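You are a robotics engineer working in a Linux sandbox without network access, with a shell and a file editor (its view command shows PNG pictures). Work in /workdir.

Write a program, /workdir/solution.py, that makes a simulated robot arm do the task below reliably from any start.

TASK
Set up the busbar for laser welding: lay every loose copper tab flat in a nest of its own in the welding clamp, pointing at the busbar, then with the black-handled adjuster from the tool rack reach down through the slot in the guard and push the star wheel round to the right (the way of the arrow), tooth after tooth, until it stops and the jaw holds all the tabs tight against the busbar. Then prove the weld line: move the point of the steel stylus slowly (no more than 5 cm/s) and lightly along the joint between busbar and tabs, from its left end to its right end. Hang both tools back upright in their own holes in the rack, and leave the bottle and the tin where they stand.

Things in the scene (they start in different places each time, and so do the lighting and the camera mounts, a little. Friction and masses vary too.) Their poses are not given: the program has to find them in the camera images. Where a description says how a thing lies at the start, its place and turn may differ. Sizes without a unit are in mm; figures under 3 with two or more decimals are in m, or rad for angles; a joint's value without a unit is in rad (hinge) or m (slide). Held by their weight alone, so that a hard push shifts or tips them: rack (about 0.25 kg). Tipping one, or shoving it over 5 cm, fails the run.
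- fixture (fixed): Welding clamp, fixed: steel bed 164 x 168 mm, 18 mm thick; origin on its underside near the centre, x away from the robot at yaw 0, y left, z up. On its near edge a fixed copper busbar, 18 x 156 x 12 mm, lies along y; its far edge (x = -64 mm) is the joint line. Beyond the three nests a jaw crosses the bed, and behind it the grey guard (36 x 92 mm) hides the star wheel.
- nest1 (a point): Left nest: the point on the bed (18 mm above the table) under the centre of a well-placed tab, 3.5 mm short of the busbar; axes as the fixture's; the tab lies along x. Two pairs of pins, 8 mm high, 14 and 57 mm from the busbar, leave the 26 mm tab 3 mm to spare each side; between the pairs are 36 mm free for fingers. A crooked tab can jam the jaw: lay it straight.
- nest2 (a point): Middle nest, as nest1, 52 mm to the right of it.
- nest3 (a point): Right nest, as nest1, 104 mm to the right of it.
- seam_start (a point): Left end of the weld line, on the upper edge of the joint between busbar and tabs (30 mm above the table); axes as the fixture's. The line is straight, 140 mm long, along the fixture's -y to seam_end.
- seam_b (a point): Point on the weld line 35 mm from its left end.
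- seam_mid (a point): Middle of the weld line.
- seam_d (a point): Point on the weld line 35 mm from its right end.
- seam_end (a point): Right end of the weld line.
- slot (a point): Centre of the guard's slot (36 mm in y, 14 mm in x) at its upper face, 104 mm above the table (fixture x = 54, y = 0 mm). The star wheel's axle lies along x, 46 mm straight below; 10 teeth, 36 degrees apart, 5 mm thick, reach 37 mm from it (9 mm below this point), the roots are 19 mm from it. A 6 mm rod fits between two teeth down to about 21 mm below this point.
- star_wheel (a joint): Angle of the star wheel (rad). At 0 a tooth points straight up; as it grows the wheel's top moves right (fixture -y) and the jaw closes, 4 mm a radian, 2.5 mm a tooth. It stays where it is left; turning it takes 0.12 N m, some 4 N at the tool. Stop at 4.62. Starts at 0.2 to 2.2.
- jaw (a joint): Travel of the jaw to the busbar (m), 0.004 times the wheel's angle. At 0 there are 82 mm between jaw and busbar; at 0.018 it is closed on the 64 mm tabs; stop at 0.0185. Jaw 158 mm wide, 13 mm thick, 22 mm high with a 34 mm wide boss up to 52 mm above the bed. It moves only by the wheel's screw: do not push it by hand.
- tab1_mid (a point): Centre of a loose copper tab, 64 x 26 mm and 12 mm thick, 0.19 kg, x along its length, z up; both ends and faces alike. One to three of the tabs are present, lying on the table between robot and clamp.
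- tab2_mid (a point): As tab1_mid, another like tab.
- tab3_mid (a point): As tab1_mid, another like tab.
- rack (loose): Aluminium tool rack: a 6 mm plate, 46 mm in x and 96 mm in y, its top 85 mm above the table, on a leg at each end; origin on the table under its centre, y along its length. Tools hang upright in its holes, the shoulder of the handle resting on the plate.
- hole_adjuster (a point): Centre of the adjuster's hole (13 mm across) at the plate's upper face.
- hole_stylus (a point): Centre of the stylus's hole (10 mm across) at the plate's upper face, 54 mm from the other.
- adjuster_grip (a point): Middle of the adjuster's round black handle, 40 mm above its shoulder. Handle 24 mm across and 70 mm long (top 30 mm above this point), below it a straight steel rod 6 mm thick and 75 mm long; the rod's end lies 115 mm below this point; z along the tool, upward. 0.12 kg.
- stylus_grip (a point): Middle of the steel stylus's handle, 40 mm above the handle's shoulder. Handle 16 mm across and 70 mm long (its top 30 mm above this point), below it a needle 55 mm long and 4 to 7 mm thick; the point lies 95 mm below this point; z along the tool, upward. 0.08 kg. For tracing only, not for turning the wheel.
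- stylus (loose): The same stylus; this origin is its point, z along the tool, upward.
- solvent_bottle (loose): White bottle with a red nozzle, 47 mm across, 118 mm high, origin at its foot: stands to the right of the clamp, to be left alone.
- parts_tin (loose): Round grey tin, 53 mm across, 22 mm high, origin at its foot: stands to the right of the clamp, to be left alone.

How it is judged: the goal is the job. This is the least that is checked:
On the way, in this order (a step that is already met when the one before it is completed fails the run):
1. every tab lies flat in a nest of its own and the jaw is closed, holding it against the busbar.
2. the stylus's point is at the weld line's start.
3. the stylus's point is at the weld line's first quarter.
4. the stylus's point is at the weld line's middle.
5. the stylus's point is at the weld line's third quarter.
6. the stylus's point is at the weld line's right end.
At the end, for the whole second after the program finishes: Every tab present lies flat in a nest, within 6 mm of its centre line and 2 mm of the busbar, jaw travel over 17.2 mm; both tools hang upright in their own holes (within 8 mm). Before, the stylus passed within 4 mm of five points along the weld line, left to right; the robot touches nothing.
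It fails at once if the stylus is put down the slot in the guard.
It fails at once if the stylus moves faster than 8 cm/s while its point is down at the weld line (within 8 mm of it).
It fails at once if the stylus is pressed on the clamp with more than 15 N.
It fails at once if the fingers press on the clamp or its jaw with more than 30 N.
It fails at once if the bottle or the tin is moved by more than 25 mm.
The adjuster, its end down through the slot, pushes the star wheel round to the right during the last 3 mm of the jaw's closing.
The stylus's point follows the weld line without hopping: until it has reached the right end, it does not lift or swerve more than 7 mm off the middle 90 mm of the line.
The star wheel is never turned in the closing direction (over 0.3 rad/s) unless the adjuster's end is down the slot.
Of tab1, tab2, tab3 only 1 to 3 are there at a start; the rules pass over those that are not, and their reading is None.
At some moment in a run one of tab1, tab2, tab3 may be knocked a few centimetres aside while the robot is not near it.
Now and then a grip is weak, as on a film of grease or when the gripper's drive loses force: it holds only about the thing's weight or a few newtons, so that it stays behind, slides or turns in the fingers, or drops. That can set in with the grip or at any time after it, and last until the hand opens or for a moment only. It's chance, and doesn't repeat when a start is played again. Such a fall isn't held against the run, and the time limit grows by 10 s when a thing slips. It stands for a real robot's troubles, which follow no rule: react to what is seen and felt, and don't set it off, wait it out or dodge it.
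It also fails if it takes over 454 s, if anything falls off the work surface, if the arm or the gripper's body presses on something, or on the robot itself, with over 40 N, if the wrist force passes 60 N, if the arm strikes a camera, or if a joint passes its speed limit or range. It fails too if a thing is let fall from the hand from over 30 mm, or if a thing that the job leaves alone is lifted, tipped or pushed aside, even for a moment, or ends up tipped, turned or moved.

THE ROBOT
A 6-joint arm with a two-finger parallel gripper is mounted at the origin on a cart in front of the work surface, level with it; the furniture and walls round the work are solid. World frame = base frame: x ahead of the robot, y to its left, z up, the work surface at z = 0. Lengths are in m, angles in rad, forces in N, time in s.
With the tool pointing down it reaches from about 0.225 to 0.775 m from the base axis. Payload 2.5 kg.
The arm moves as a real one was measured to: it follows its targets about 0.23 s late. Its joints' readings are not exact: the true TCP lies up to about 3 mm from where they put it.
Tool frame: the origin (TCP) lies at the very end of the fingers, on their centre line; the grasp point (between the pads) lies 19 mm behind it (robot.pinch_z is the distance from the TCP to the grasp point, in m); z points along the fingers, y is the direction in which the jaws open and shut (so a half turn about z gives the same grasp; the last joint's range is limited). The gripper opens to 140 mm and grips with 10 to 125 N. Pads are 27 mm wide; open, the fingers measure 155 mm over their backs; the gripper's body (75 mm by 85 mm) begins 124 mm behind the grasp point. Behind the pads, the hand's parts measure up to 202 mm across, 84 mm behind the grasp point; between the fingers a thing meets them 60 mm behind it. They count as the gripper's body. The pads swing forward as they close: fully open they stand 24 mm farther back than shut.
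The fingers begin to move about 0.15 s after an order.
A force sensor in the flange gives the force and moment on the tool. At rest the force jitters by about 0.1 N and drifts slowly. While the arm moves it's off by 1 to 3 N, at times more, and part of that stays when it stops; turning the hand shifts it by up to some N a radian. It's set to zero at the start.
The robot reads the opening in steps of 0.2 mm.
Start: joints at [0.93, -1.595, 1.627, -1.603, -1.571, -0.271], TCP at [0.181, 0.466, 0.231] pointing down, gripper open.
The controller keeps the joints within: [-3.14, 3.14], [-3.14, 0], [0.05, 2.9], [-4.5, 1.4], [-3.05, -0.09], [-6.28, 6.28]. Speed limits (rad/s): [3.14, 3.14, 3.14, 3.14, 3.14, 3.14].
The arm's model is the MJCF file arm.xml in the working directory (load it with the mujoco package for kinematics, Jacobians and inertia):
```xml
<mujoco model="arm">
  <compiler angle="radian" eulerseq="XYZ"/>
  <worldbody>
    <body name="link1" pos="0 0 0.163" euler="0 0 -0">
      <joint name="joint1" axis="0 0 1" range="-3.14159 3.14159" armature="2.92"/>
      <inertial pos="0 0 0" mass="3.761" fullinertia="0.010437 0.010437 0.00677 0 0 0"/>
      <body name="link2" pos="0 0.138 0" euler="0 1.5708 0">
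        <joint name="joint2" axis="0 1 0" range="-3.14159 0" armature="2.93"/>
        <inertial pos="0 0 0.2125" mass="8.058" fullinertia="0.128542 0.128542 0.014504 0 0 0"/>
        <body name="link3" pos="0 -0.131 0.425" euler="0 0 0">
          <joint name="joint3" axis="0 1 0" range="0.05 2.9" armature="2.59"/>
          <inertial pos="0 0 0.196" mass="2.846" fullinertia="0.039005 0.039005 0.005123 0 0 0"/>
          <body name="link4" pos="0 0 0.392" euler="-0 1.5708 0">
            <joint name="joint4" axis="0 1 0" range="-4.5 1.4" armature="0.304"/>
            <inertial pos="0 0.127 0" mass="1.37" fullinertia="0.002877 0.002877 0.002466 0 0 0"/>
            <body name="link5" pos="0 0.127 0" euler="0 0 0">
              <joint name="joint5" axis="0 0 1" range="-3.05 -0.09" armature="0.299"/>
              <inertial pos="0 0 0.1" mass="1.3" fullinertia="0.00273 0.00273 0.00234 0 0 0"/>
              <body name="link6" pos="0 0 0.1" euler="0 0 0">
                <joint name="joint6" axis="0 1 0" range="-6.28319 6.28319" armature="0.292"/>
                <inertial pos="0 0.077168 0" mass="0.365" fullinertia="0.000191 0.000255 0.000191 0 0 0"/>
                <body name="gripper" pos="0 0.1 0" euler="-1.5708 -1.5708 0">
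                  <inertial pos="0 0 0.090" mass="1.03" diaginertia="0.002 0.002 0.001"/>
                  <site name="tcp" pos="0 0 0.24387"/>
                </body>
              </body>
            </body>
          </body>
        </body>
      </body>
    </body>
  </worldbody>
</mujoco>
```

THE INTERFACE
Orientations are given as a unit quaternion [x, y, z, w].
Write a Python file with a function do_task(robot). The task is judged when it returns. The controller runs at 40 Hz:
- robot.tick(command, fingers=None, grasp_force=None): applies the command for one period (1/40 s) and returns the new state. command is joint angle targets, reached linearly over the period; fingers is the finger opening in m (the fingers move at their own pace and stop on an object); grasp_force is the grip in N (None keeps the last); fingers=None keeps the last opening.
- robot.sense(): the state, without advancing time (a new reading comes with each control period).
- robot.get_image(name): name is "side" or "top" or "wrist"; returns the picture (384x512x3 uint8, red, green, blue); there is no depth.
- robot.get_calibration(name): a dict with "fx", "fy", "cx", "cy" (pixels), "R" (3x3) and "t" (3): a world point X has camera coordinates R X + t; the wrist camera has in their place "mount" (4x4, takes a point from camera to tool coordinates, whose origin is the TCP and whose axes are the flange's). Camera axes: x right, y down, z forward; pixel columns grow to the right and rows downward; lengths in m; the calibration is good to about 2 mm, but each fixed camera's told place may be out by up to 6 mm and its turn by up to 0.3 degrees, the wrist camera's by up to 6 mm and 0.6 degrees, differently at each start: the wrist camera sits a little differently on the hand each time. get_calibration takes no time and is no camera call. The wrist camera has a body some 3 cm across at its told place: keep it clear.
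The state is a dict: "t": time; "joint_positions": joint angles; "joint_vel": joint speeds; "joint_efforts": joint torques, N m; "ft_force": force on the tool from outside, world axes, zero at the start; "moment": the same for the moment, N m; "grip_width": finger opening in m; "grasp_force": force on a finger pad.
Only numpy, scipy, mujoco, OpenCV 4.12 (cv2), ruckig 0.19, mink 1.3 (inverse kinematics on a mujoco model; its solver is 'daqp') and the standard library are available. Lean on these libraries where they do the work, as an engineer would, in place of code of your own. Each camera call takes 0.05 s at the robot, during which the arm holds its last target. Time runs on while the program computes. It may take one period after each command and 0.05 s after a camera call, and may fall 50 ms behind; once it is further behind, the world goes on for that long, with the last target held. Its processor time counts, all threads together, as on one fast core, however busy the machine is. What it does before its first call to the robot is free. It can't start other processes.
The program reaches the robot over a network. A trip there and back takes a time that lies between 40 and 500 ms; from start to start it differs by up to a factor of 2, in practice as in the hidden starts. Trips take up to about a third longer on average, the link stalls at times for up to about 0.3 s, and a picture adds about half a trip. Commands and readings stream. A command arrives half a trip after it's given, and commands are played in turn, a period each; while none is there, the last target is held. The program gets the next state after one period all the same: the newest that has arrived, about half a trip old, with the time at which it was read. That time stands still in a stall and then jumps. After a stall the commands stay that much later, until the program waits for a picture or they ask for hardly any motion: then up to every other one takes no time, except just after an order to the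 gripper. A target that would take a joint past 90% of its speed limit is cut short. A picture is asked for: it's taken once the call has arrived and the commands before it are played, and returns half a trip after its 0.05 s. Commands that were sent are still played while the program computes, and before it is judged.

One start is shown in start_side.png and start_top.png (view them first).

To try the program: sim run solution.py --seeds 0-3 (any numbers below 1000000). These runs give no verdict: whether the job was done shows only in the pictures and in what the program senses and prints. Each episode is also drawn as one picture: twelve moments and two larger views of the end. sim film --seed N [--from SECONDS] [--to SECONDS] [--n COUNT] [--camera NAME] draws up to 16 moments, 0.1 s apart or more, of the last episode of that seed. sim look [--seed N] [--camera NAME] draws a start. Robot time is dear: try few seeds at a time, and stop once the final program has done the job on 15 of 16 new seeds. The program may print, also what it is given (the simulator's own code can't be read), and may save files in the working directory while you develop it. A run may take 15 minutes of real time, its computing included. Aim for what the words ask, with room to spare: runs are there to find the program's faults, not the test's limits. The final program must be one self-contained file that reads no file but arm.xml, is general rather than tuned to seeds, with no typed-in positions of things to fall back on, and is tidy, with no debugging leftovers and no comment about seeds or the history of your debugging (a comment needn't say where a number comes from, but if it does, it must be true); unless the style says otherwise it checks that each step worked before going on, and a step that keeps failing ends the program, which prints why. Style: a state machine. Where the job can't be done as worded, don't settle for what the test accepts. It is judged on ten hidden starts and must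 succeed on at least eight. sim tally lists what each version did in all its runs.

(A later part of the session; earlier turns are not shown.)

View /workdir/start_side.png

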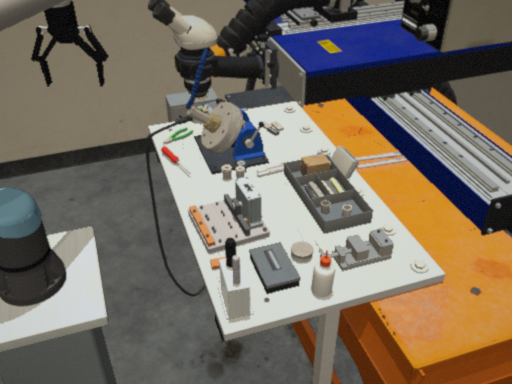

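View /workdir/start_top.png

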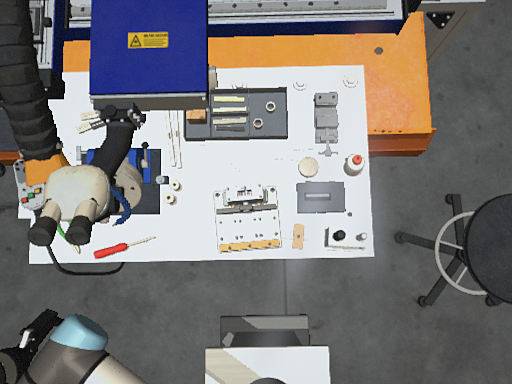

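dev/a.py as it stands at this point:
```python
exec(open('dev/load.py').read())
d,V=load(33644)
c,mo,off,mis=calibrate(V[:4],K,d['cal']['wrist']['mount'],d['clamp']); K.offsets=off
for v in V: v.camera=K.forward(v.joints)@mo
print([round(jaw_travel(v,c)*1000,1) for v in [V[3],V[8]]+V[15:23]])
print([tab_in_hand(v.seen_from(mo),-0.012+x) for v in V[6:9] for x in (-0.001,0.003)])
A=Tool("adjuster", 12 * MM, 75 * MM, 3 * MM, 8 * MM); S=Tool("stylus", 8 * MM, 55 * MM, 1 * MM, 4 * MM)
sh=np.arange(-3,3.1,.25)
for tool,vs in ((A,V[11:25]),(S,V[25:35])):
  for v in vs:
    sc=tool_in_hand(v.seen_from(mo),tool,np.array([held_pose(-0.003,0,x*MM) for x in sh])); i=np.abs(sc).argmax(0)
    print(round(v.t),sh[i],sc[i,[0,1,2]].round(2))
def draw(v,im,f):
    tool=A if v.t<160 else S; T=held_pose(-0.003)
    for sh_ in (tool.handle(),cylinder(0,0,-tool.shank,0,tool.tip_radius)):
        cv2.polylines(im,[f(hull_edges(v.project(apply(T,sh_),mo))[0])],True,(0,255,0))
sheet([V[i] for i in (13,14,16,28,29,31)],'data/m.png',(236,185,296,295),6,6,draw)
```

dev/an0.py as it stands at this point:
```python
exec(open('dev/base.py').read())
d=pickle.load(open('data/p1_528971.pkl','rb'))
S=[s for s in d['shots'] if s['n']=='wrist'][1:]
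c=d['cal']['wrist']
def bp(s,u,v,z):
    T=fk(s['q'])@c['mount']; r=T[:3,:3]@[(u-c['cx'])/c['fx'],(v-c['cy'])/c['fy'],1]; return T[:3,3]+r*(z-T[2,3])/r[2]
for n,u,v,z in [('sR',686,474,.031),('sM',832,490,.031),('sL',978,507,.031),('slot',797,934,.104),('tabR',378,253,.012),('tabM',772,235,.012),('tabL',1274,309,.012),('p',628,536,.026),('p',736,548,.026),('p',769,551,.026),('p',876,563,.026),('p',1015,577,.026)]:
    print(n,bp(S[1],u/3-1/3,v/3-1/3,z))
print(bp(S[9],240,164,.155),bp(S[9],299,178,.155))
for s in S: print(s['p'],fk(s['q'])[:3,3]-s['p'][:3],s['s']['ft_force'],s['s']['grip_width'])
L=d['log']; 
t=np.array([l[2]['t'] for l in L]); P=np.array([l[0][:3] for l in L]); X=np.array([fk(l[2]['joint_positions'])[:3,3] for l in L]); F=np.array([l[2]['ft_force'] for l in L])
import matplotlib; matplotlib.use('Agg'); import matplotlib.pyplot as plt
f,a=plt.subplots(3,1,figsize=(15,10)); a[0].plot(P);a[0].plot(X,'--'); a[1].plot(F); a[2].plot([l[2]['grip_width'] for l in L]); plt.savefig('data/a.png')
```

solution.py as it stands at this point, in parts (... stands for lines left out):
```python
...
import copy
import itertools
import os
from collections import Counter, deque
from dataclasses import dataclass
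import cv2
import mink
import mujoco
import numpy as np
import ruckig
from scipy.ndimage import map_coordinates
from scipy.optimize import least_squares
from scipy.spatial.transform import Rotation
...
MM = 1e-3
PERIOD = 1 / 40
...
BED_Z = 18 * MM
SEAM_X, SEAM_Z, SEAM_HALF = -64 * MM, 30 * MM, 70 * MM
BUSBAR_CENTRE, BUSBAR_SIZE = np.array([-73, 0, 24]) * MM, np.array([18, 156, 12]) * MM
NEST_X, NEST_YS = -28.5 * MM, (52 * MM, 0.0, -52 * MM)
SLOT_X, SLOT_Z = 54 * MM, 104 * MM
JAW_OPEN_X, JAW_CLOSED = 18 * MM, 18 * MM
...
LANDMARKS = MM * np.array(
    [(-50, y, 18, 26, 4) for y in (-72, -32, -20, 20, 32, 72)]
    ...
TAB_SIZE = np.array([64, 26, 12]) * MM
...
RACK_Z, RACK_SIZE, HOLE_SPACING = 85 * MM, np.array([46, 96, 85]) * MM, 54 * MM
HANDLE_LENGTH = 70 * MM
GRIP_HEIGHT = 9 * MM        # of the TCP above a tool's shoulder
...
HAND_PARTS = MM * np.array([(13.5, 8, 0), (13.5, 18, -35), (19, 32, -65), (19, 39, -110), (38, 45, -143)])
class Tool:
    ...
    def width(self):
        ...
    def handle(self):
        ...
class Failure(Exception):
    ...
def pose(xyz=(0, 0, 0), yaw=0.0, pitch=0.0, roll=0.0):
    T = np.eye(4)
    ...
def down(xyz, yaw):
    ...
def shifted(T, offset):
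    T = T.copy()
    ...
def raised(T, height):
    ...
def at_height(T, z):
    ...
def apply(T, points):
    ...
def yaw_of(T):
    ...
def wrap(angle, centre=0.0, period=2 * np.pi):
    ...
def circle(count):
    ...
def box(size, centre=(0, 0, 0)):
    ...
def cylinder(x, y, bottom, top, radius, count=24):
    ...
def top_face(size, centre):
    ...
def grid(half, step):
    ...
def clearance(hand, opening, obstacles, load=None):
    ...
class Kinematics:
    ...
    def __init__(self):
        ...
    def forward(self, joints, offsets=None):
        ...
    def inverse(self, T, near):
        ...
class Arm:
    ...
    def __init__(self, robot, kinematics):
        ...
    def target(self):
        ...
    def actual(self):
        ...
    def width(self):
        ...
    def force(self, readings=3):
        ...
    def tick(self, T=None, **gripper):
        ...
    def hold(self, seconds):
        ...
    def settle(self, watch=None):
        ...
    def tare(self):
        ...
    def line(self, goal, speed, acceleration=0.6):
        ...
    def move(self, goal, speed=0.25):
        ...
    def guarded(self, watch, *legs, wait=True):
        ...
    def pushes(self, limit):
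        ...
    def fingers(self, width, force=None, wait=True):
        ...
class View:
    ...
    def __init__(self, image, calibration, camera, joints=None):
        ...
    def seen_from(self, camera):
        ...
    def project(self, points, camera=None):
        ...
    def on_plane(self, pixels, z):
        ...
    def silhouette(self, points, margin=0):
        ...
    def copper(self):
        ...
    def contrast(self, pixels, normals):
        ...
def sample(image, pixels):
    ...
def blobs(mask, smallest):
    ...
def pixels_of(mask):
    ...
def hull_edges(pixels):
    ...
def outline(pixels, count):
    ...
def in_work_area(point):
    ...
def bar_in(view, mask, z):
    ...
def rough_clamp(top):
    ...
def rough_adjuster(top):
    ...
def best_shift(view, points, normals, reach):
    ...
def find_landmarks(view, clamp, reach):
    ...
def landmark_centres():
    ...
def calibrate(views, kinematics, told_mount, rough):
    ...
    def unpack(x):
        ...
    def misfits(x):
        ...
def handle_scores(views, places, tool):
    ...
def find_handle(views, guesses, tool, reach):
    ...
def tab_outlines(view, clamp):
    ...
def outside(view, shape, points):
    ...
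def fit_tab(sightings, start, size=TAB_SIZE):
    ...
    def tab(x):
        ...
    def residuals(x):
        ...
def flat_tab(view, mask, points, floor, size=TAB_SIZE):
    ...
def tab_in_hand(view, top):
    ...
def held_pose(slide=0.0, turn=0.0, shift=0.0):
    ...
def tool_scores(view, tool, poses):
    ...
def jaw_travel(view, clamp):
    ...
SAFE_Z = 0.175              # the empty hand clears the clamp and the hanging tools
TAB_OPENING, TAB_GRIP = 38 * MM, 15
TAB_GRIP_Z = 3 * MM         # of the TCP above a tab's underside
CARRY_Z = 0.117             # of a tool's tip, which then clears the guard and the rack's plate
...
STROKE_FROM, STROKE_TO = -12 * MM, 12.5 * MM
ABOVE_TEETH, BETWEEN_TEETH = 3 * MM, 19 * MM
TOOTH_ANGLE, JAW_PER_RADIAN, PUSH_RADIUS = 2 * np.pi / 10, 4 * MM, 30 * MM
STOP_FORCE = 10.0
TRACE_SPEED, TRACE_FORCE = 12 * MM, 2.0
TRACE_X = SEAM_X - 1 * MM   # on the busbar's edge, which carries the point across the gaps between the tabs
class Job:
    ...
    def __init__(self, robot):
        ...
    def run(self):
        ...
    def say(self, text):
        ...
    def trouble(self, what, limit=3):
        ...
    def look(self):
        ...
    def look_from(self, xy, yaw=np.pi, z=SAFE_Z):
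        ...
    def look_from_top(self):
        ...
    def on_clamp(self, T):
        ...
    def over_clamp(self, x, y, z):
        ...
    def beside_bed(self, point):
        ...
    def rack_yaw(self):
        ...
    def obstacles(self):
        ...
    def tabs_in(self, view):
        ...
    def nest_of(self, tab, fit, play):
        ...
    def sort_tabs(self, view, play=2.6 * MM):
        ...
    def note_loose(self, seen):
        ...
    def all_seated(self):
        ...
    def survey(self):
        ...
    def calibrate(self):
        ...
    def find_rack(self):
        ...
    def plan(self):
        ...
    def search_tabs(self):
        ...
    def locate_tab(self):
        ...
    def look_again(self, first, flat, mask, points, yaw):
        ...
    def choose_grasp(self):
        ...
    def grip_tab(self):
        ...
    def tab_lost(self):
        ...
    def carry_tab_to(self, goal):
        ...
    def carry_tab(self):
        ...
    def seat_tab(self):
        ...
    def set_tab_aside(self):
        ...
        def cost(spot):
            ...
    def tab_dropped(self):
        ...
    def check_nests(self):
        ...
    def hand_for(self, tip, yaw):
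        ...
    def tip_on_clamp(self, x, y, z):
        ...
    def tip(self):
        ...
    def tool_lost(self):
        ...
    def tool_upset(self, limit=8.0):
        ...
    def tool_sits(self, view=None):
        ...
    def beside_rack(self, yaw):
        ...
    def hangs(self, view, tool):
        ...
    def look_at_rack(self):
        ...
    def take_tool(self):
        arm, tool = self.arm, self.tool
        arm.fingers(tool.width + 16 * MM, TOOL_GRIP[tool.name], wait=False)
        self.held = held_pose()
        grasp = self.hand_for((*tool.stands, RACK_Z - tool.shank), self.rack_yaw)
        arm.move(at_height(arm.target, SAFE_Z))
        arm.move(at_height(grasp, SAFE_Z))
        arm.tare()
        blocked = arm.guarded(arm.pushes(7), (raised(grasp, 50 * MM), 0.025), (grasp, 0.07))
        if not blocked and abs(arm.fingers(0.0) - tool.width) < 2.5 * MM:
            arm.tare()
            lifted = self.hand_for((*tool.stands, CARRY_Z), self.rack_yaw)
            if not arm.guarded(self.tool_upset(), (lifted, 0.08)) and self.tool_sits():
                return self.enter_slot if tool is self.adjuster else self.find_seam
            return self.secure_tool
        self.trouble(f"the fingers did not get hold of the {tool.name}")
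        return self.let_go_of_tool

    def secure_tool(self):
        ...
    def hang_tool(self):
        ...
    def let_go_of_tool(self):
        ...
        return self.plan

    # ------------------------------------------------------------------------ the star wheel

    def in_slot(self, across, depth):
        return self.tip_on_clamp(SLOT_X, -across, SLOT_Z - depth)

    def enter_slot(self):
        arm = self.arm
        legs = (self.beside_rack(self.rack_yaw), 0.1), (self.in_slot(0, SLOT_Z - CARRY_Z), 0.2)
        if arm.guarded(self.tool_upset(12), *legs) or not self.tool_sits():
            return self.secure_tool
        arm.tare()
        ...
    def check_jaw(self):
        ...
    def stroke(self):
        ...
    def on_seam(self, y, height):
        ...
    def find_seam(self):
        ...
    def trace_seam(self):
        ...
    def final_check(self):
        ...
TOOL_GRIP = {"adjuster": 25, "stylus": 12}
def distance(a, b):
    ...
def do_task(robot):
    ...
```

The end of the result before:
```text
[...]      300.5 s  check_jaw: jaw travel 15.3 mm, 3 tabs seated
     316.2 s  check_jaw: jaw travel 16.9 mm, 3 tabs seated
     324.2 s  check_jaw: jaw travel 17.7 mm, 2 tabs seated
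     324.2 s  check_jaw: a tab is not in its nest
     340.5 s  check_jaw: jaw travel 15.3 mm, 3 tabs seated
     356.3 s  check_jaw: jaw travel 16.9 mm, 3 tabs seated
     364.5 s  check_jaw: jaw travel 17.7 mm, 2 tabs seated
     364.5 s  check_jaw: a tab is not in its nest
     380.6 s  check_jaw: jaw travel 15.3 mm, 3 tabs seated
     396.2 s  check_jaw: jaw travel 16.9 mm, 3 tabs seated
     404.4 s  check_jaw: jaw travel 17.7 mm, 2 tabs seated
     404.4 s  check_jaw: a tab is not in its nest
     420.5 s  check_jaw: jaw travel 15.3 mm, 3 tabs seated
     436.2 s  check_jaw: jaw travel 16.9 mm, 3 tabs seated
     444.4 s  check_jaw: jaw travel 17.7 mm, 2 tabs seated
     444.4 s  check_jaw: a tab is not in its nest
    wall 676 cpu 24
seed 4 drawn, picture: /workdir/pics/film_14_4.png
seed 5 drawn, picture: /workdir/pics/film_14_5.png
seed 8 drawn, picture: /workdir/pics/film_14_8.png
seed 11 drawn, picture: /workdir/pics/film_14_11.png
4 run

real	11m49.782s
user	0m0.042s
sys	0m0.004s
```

```bash
cd /workdir; cat > dev/a.py <<'E'
exec(open('dev/load.py').read())
class R:
    def __init__(s,d): s.d=d
    def sense(s): return s.d['log'][0][1]
    def get_calibration(s,n): return s.d['cal'][n]
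def job(d):
    j=Job(R(d)); j.clamp=d['clamp']; j.mount=d['mount']; j.kinematics.offsets=d['offsets']; j.adjuster.hole,j.stylus.hole=d['holes']; return j
sel=[]
for key,ts in (('25288_0',(144.3,153.6)),('14246_0',(58.9,61.5,163.9)),('21176_0',(36.9,63,65.8))):
    d,V=load(key); j=job(d)
    for t in ts:
        v=min(V,key=lambda v:abs(v.t-t)); v.f=j.tabs_in(v); sel.append(v)
        print(key,t,[((j.on_clamp(T)[:2,3]*1000).round(1),round(wrap(yaw_of(j.on_clamp(T)),0,np.pi),2),round(q,2)) for T,q,_ in v.f])
def draw(v,im,f):
    for T,q,(m,p) in v.f:
        for u in f(p): cv2.circle(im,tuple(u),0,(0,255,0),-1)
sheet(sel,'data/m.png',None,1.2,3,draw)
sheet([sel[0],sel[1],sel[4]],'data/a.png',(200,80,340,180),4,3,draw)
E
sed -n '2,7p' dev/a.py >> dev/load.py; python3 dev/a.py
```

View /workdir/data/m.png

View /workdir/data/a.png

```text
25288_0 144.3 [(array([-29.3, -51.6]), np.float64(0.0), np.float64(1.0)), (array([-30.4,   0.1]), np.float64(-0.0), np.float64(1.0)), (array([-29.3,  51.9]), np.float64(0.0), np.float64(1.0))]
25288_0 153.6 [(array([-31.8, -51.6]), np.float64(0.0), np.float64(1.0)), (array([-33.1,   0.2]), np.float64(-0.0), np.float64(0.99)), (array([-31.9,  51.9]), np.float64(0.0), np.float64(1.0))]
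14246_0 58.9 [(array([-71.3, 163.6]), np.float64(0.67), np.float64(1.0)), (array([-27.1, -51.6]), np.float64(-0.0), np.float64(1.0)), (array([-27.2,   0.2]), np.float64(-0.0), np.float64(1.0))]
14246_0 61.5 [(array([-27.6, -51. ]), np.float64(0.0), np.float64(1.0)), (array([-27.6,   0.8]), np.float64(-0.0), np.float64(1.0)), (array([-71.4, 164.2]), np.float64(0.67), np.float64(1.0))]
14246_0 163.9 [(array([-32.4, -51.5]), np.float64(-0.0), np.float64(1.0)), (array([-33.6,   0.3]), np.float64(0.0), np.float64(0.98)), (array([-32.4,  52. ]), np.float64(-0.0), np.float64(1.0))]
21176_0 36.9 [(array([-151.7, -164.1]), np.float64(-0.18), np.float64(0.99)), (array([-119.2,  176.2]), np.float64(1.05), np.float64(1.0)), (array([-25.8,  -0.2]), np.float64(-0.0), np.float64(1.0))]
21176_0 63 [(array([-119.2,  176.2]), np.float64(1.05), np.float64(1.0)), (array([-28.1, -51.7]), np.float64(0.0), np.float64(1.0)), (array([-25.8,  -0.1]), np.float64(-0.0), np.float64(1.0))]
21176_0 65.8 [(array([-29.4, -52.3]), np.float64(0.0), np.float64(1.0)), (array([-27. ,  -0.5]), np.float64(-0.0), np.float64(1.0)), (array([-120.5,  175.4]), np.float64(1.05), np.float64(1.0))]
```

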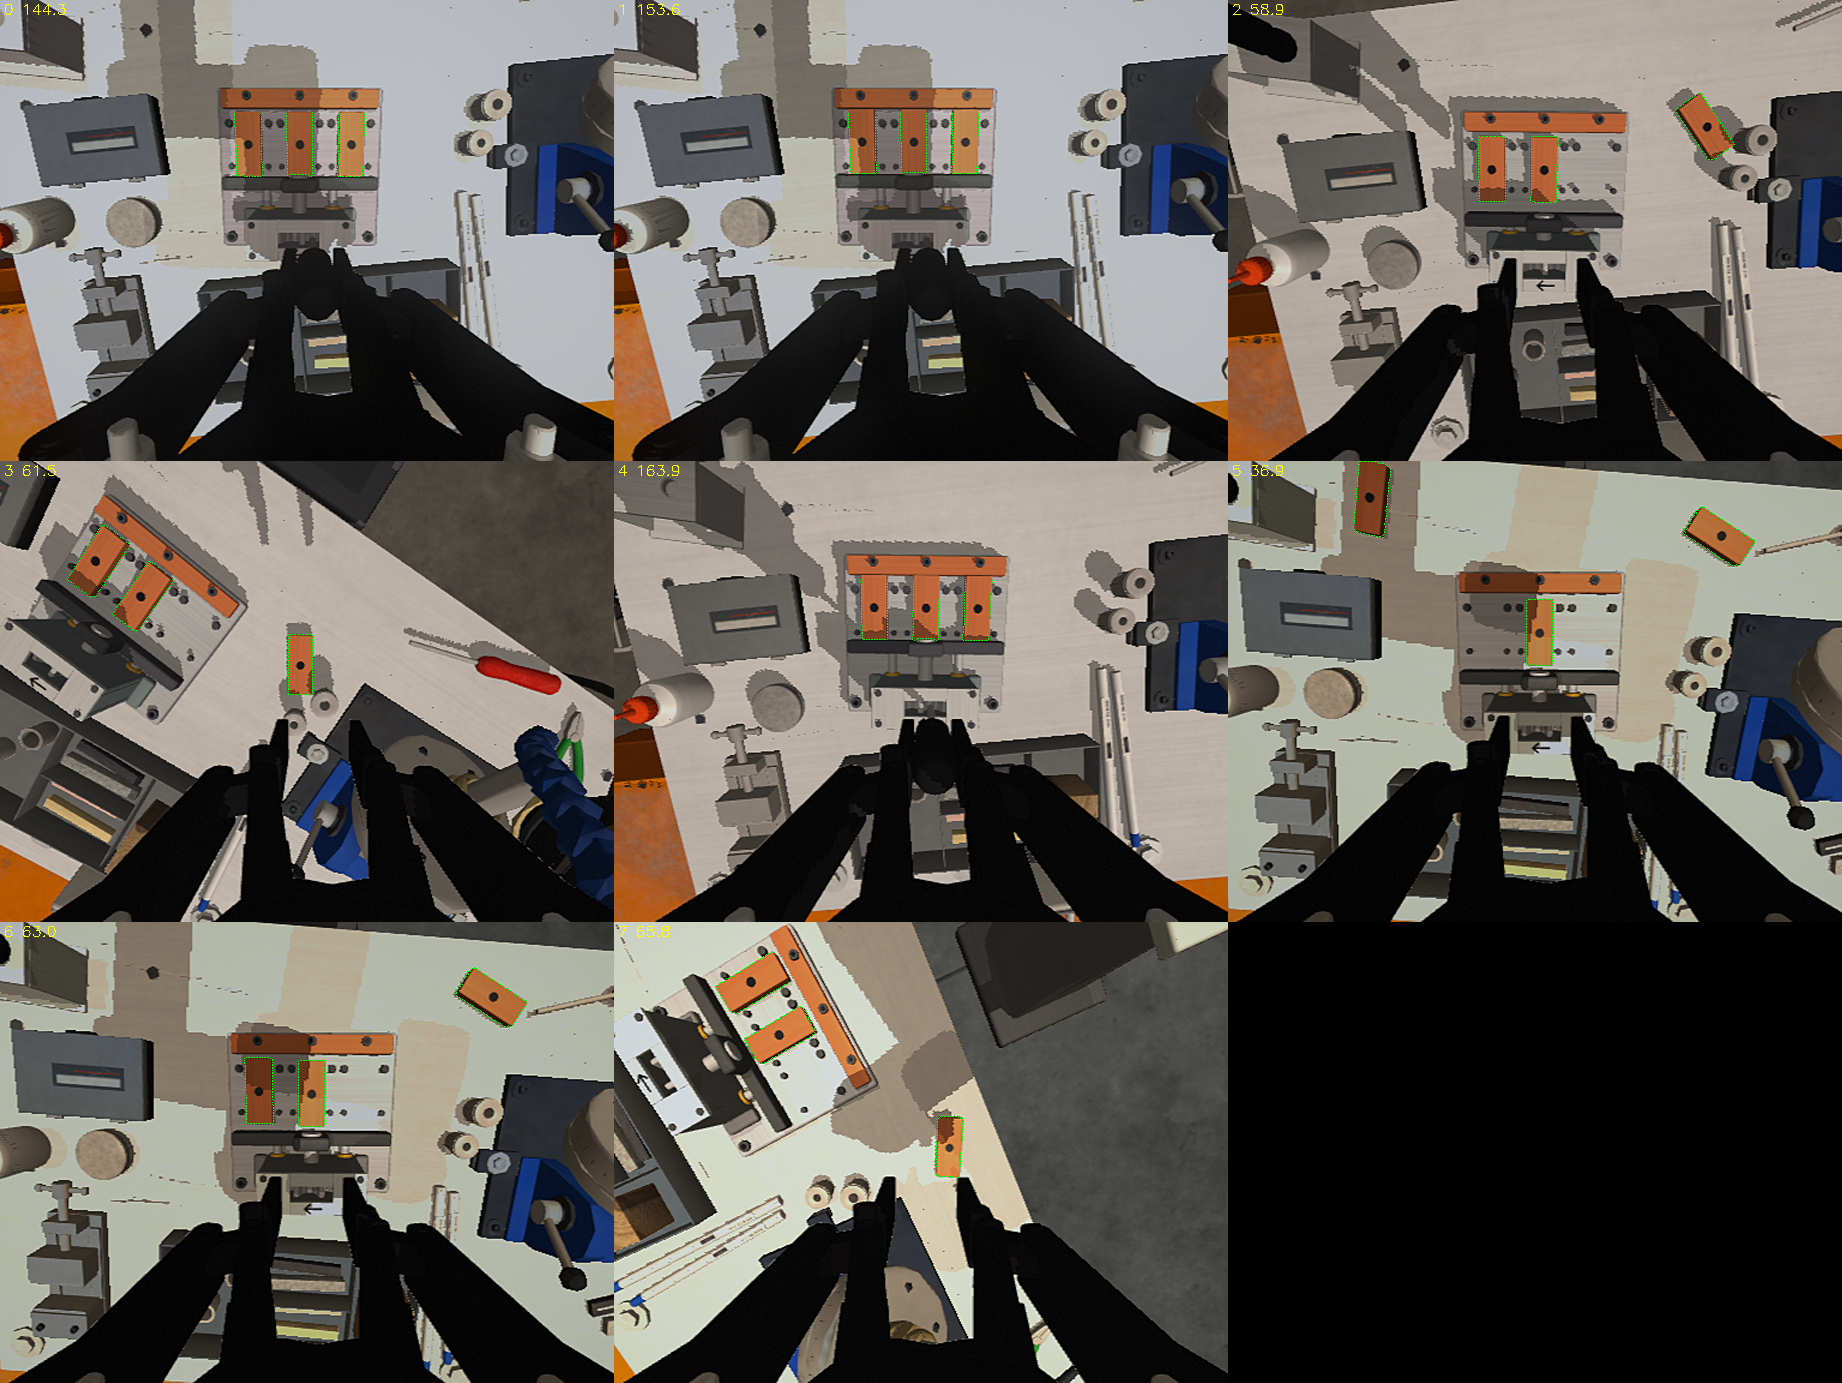

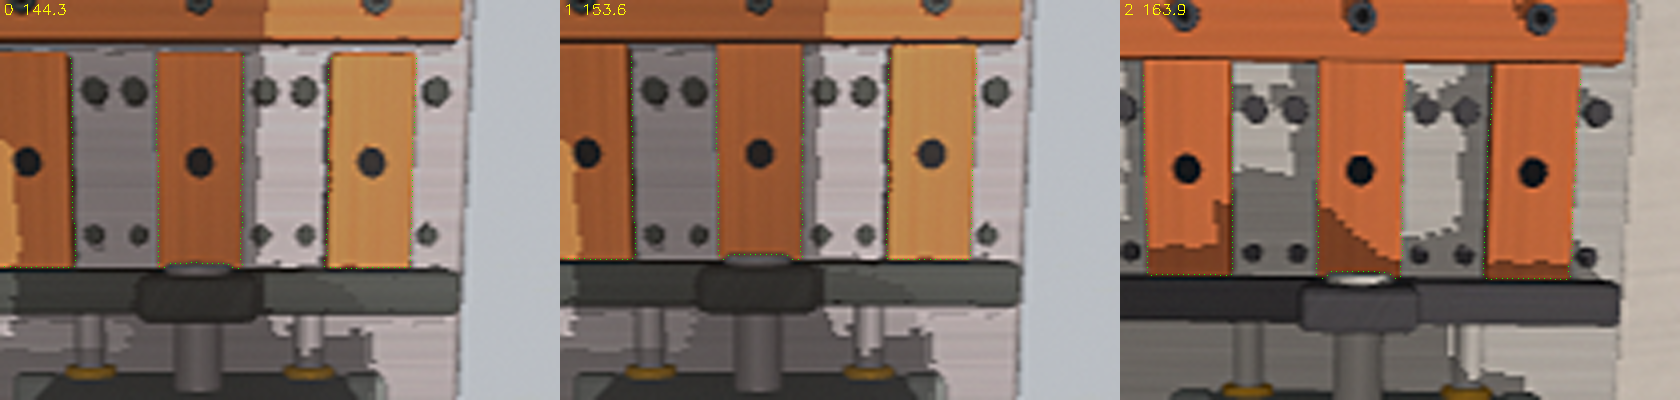

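```bash
cd /workdir; cat > dev/a.py <<'E'
exec(open('dev/load.py').read())
d,V=load('21176_0')
for l in d['log'][-40::8]: T=K.forward(l[1]['joint_positions']); print(l[1]['t'],T[:3,3],yaw_of(T),l[1]['ft_force'],l[1]['moment'])
d1=pickle.load(open('data/p1_528971.pkl','rb'))
a=cv2.resize(d1['shots'][0]['im'][100:280,20:220,::-1],None,fx=4,fy=4,interpolation=cv2.INTER_CUBIC)
b=cv2.resize(d1['shots'][1]['im'][0:180,130:330,::-1],None,fx=4,fy=4,interpolation=cv2.INTER_CUBIC)
cv2.imwrite('data/a.png',np.hstack([a,b]))
E
python3 dev/a.py
```

View /workdir/data/a.png

View /workdir/pics/film_14_8.png

```text
65.125 [0.4552 0.2352 0.175 ] -2.007893633889269 [ 5.3476  7.2303 -0.4449] [0.0059 0.0012 0.0595]
65.825 [0.455  0.2354 0.175 ] -2.0059736339683862 [5.388  6.9547 0.0953] [-0.0001  0.0015  0.0608]
66.0417 [0.455  0.2354 0.175 ] -2.0059736339744454 [5.2576 6.9111 0.1846] [-0.002  -0.0003  0.0573]
66.2 [0.455  0.2354 0.175 ] -2.0059976339635206 [5.3746 7.0741 0.1274] [-0.0064 -0.0046  0.0507]
66.4 [0.4553 0.2381 0.175 ] -2.0072696350573986 [ 5.7109  6.0545 -0.1542] [-0.0781  0.0086  0.041 ]
```

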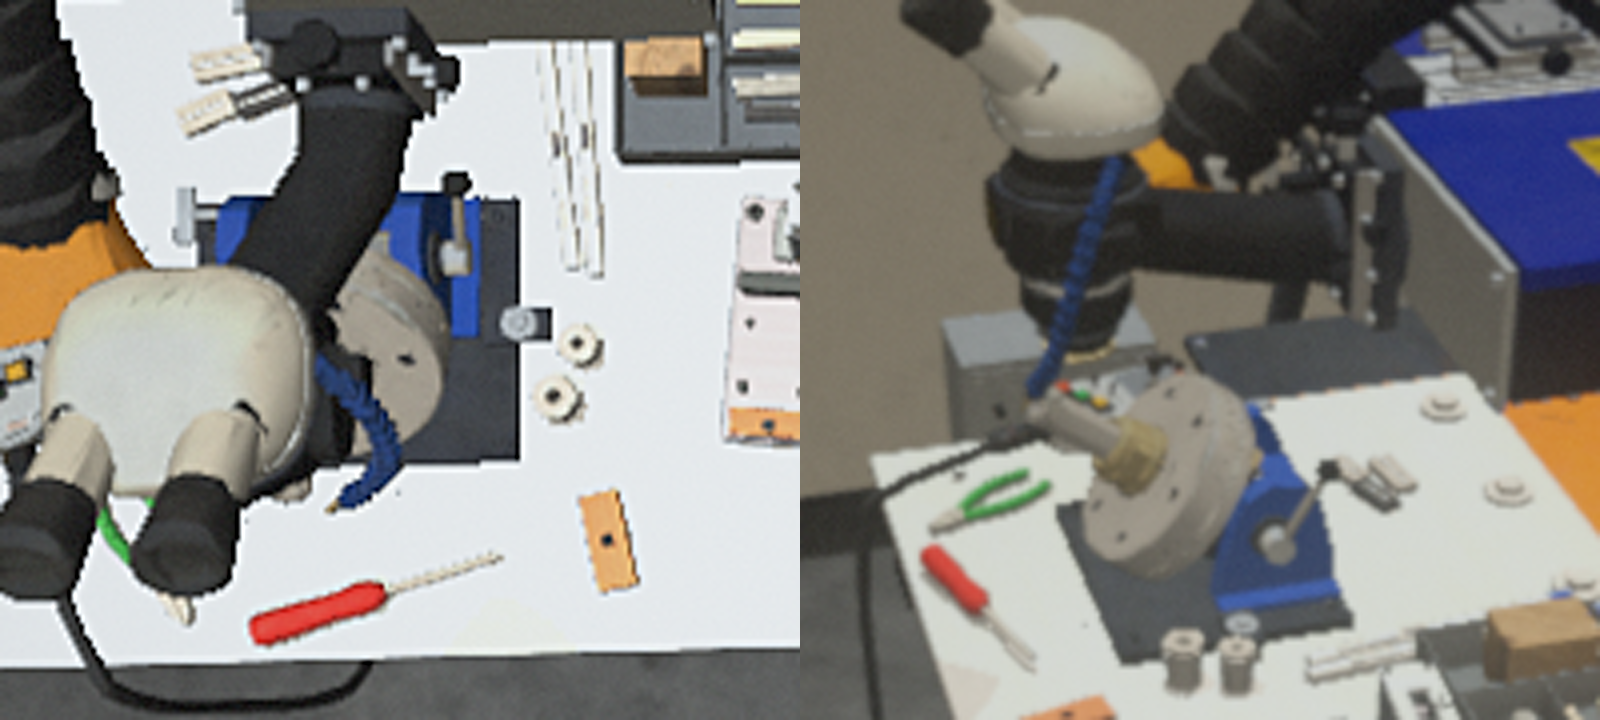

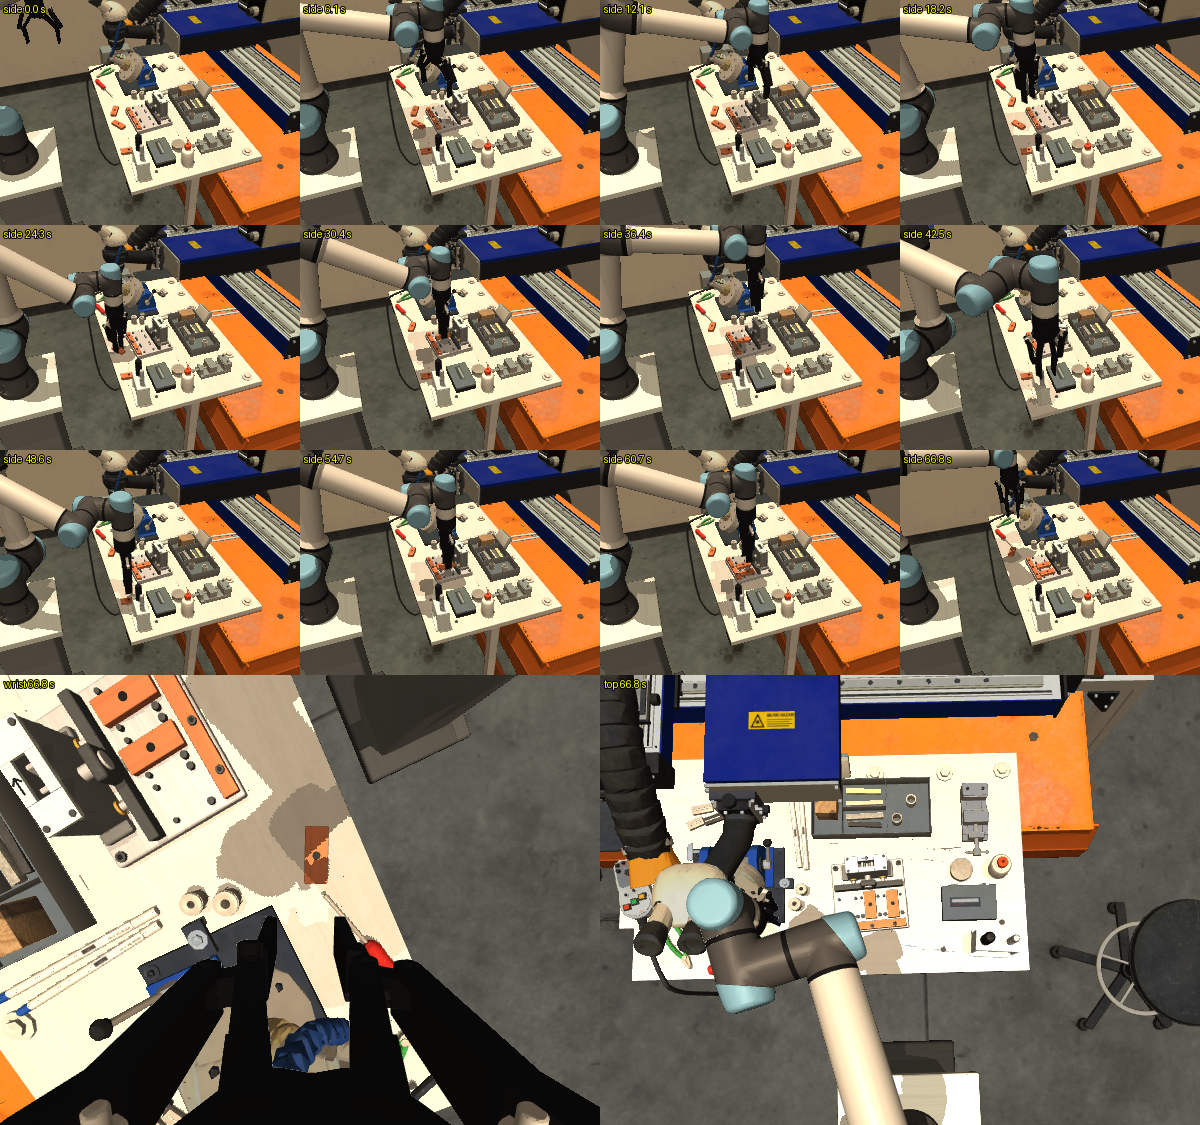

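```bash
cd /workdir; cat > dev/a.py <<'E'
exec(open('dev/load.py').read())
A=Tool("adjuster", 12 * MM, 75 * MM, 3 * MM, 8 * MM)
sh=np.arange(-3,3.1,.25); sel=[]
for key in ('25288_0','24630_0','14246_0'):
  d,V=load(key)
  vs=[v for v in V if v.state in('take_tool','enter_slot','check_jaw')]; vs=vs[:4]+vs[7:9]+vs[-1:]; sel+=vs[:4]+vs[-1:]
  for v in vs:
    v.m=d['mount']
    sc=tool_scores(v.seen_from(d['mount']),A,np.array([held_pose(0,0,x*MM) for x in sh])); i=np.abs(sc).argmax(0)
    print(round(v.t),sh[i],sc[i,[0,1,2]].round(2))
  L=[l for l in d['log'] if l[1]['t']<170]
  print('tabs',[tab_in_hand(v.seen_from(d['mount']),-0.009) for v in V if v.state=='carry_tab'])
def draw(v,im,f):
    T=held_pose()
    for sh_ in (A.handle(),cylinder(0,0,-A.shank,0,A.tip_radius)):
        cv2.polylines(im,[f(hull_edges(v.project(apply(T,sh_),v.m))[0])],True,(0,255,0))
sheet(sel,'data/m.png',(236,180,296,290),5,5,draw)
traces(d,80,168,'data/a.png')
E
python3 dev/a.py
```

View /workdir/data/m.png

View /workdir/data/a.png

```text
96 [-0.75  0.25  0.5 ] [0.94 0.87 0.82]
101 [-0.5   0.5   0.25] [0.96 0.94 0.55]
105 [-0.75  0.5   0.25] [0.93 0.95 0.49]
116 [-0.75  0.5   0.25] [0.95 0.85 0.57]
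154 [-0.75  0.5   0.25] [0.95 0.84 0.57]
169 [-0.75  0.5   0.25] [0.93 0.91 0.55]
443 [-0.75  0.5   0.25] [0.95 0.84 0.57]
tabs [np.float64(0.0006000000000006621), np.float64(0.0014000000000006735), np.float64(0.0004000000000006596)]
91 [-0.75  0.5   0.25] [0.99 0.97 0.9 ]
95 [-0.75  0.5   0.25] [1.   0.97 0.87]
98 [-0.75  0.5   0.25] [0.99 0.97 0.8 ]
110 [-0.75  0.5   0.25] [0.99 0.99 0.83]
147 [-0.5   0.5   0.25] [0.99 0.99 0.81]
156 [-0.75  0.5   0.25] [0.99 0.98 0.82]
447 [-0.75  0.5   0.25] [0.99 0.99 0.73]
tabs [np.float64(0.0004000000000006596), np.float64(0.0007000000000006636), np.float64(0.00020000000000065668)]
90 [-0.5   0.25  0.75] [1.   0.87 0.56]
94 [-0.5   0.5   1.25] [1.   0.92 0.74]
97 [-0.5   0.5   0.25] [1.   0.9  0.74]
110 [-0.5   0.25  0.5 ] [1.   0.96 0.5 ]
146 [-0.5  0.5  0.5] [1.   0.96 0.52]
156 [-0.5   0.25  0.5 ] [1.   0.96 0.5 ]
444 [-0.25  0.75  0.5 ] [1.   0.93 0.5 ]
tabs [np.float64(0.0008000000000006652), np.float64(0.0005000000000006607), np.float64(0.0006000000000006621)]
```

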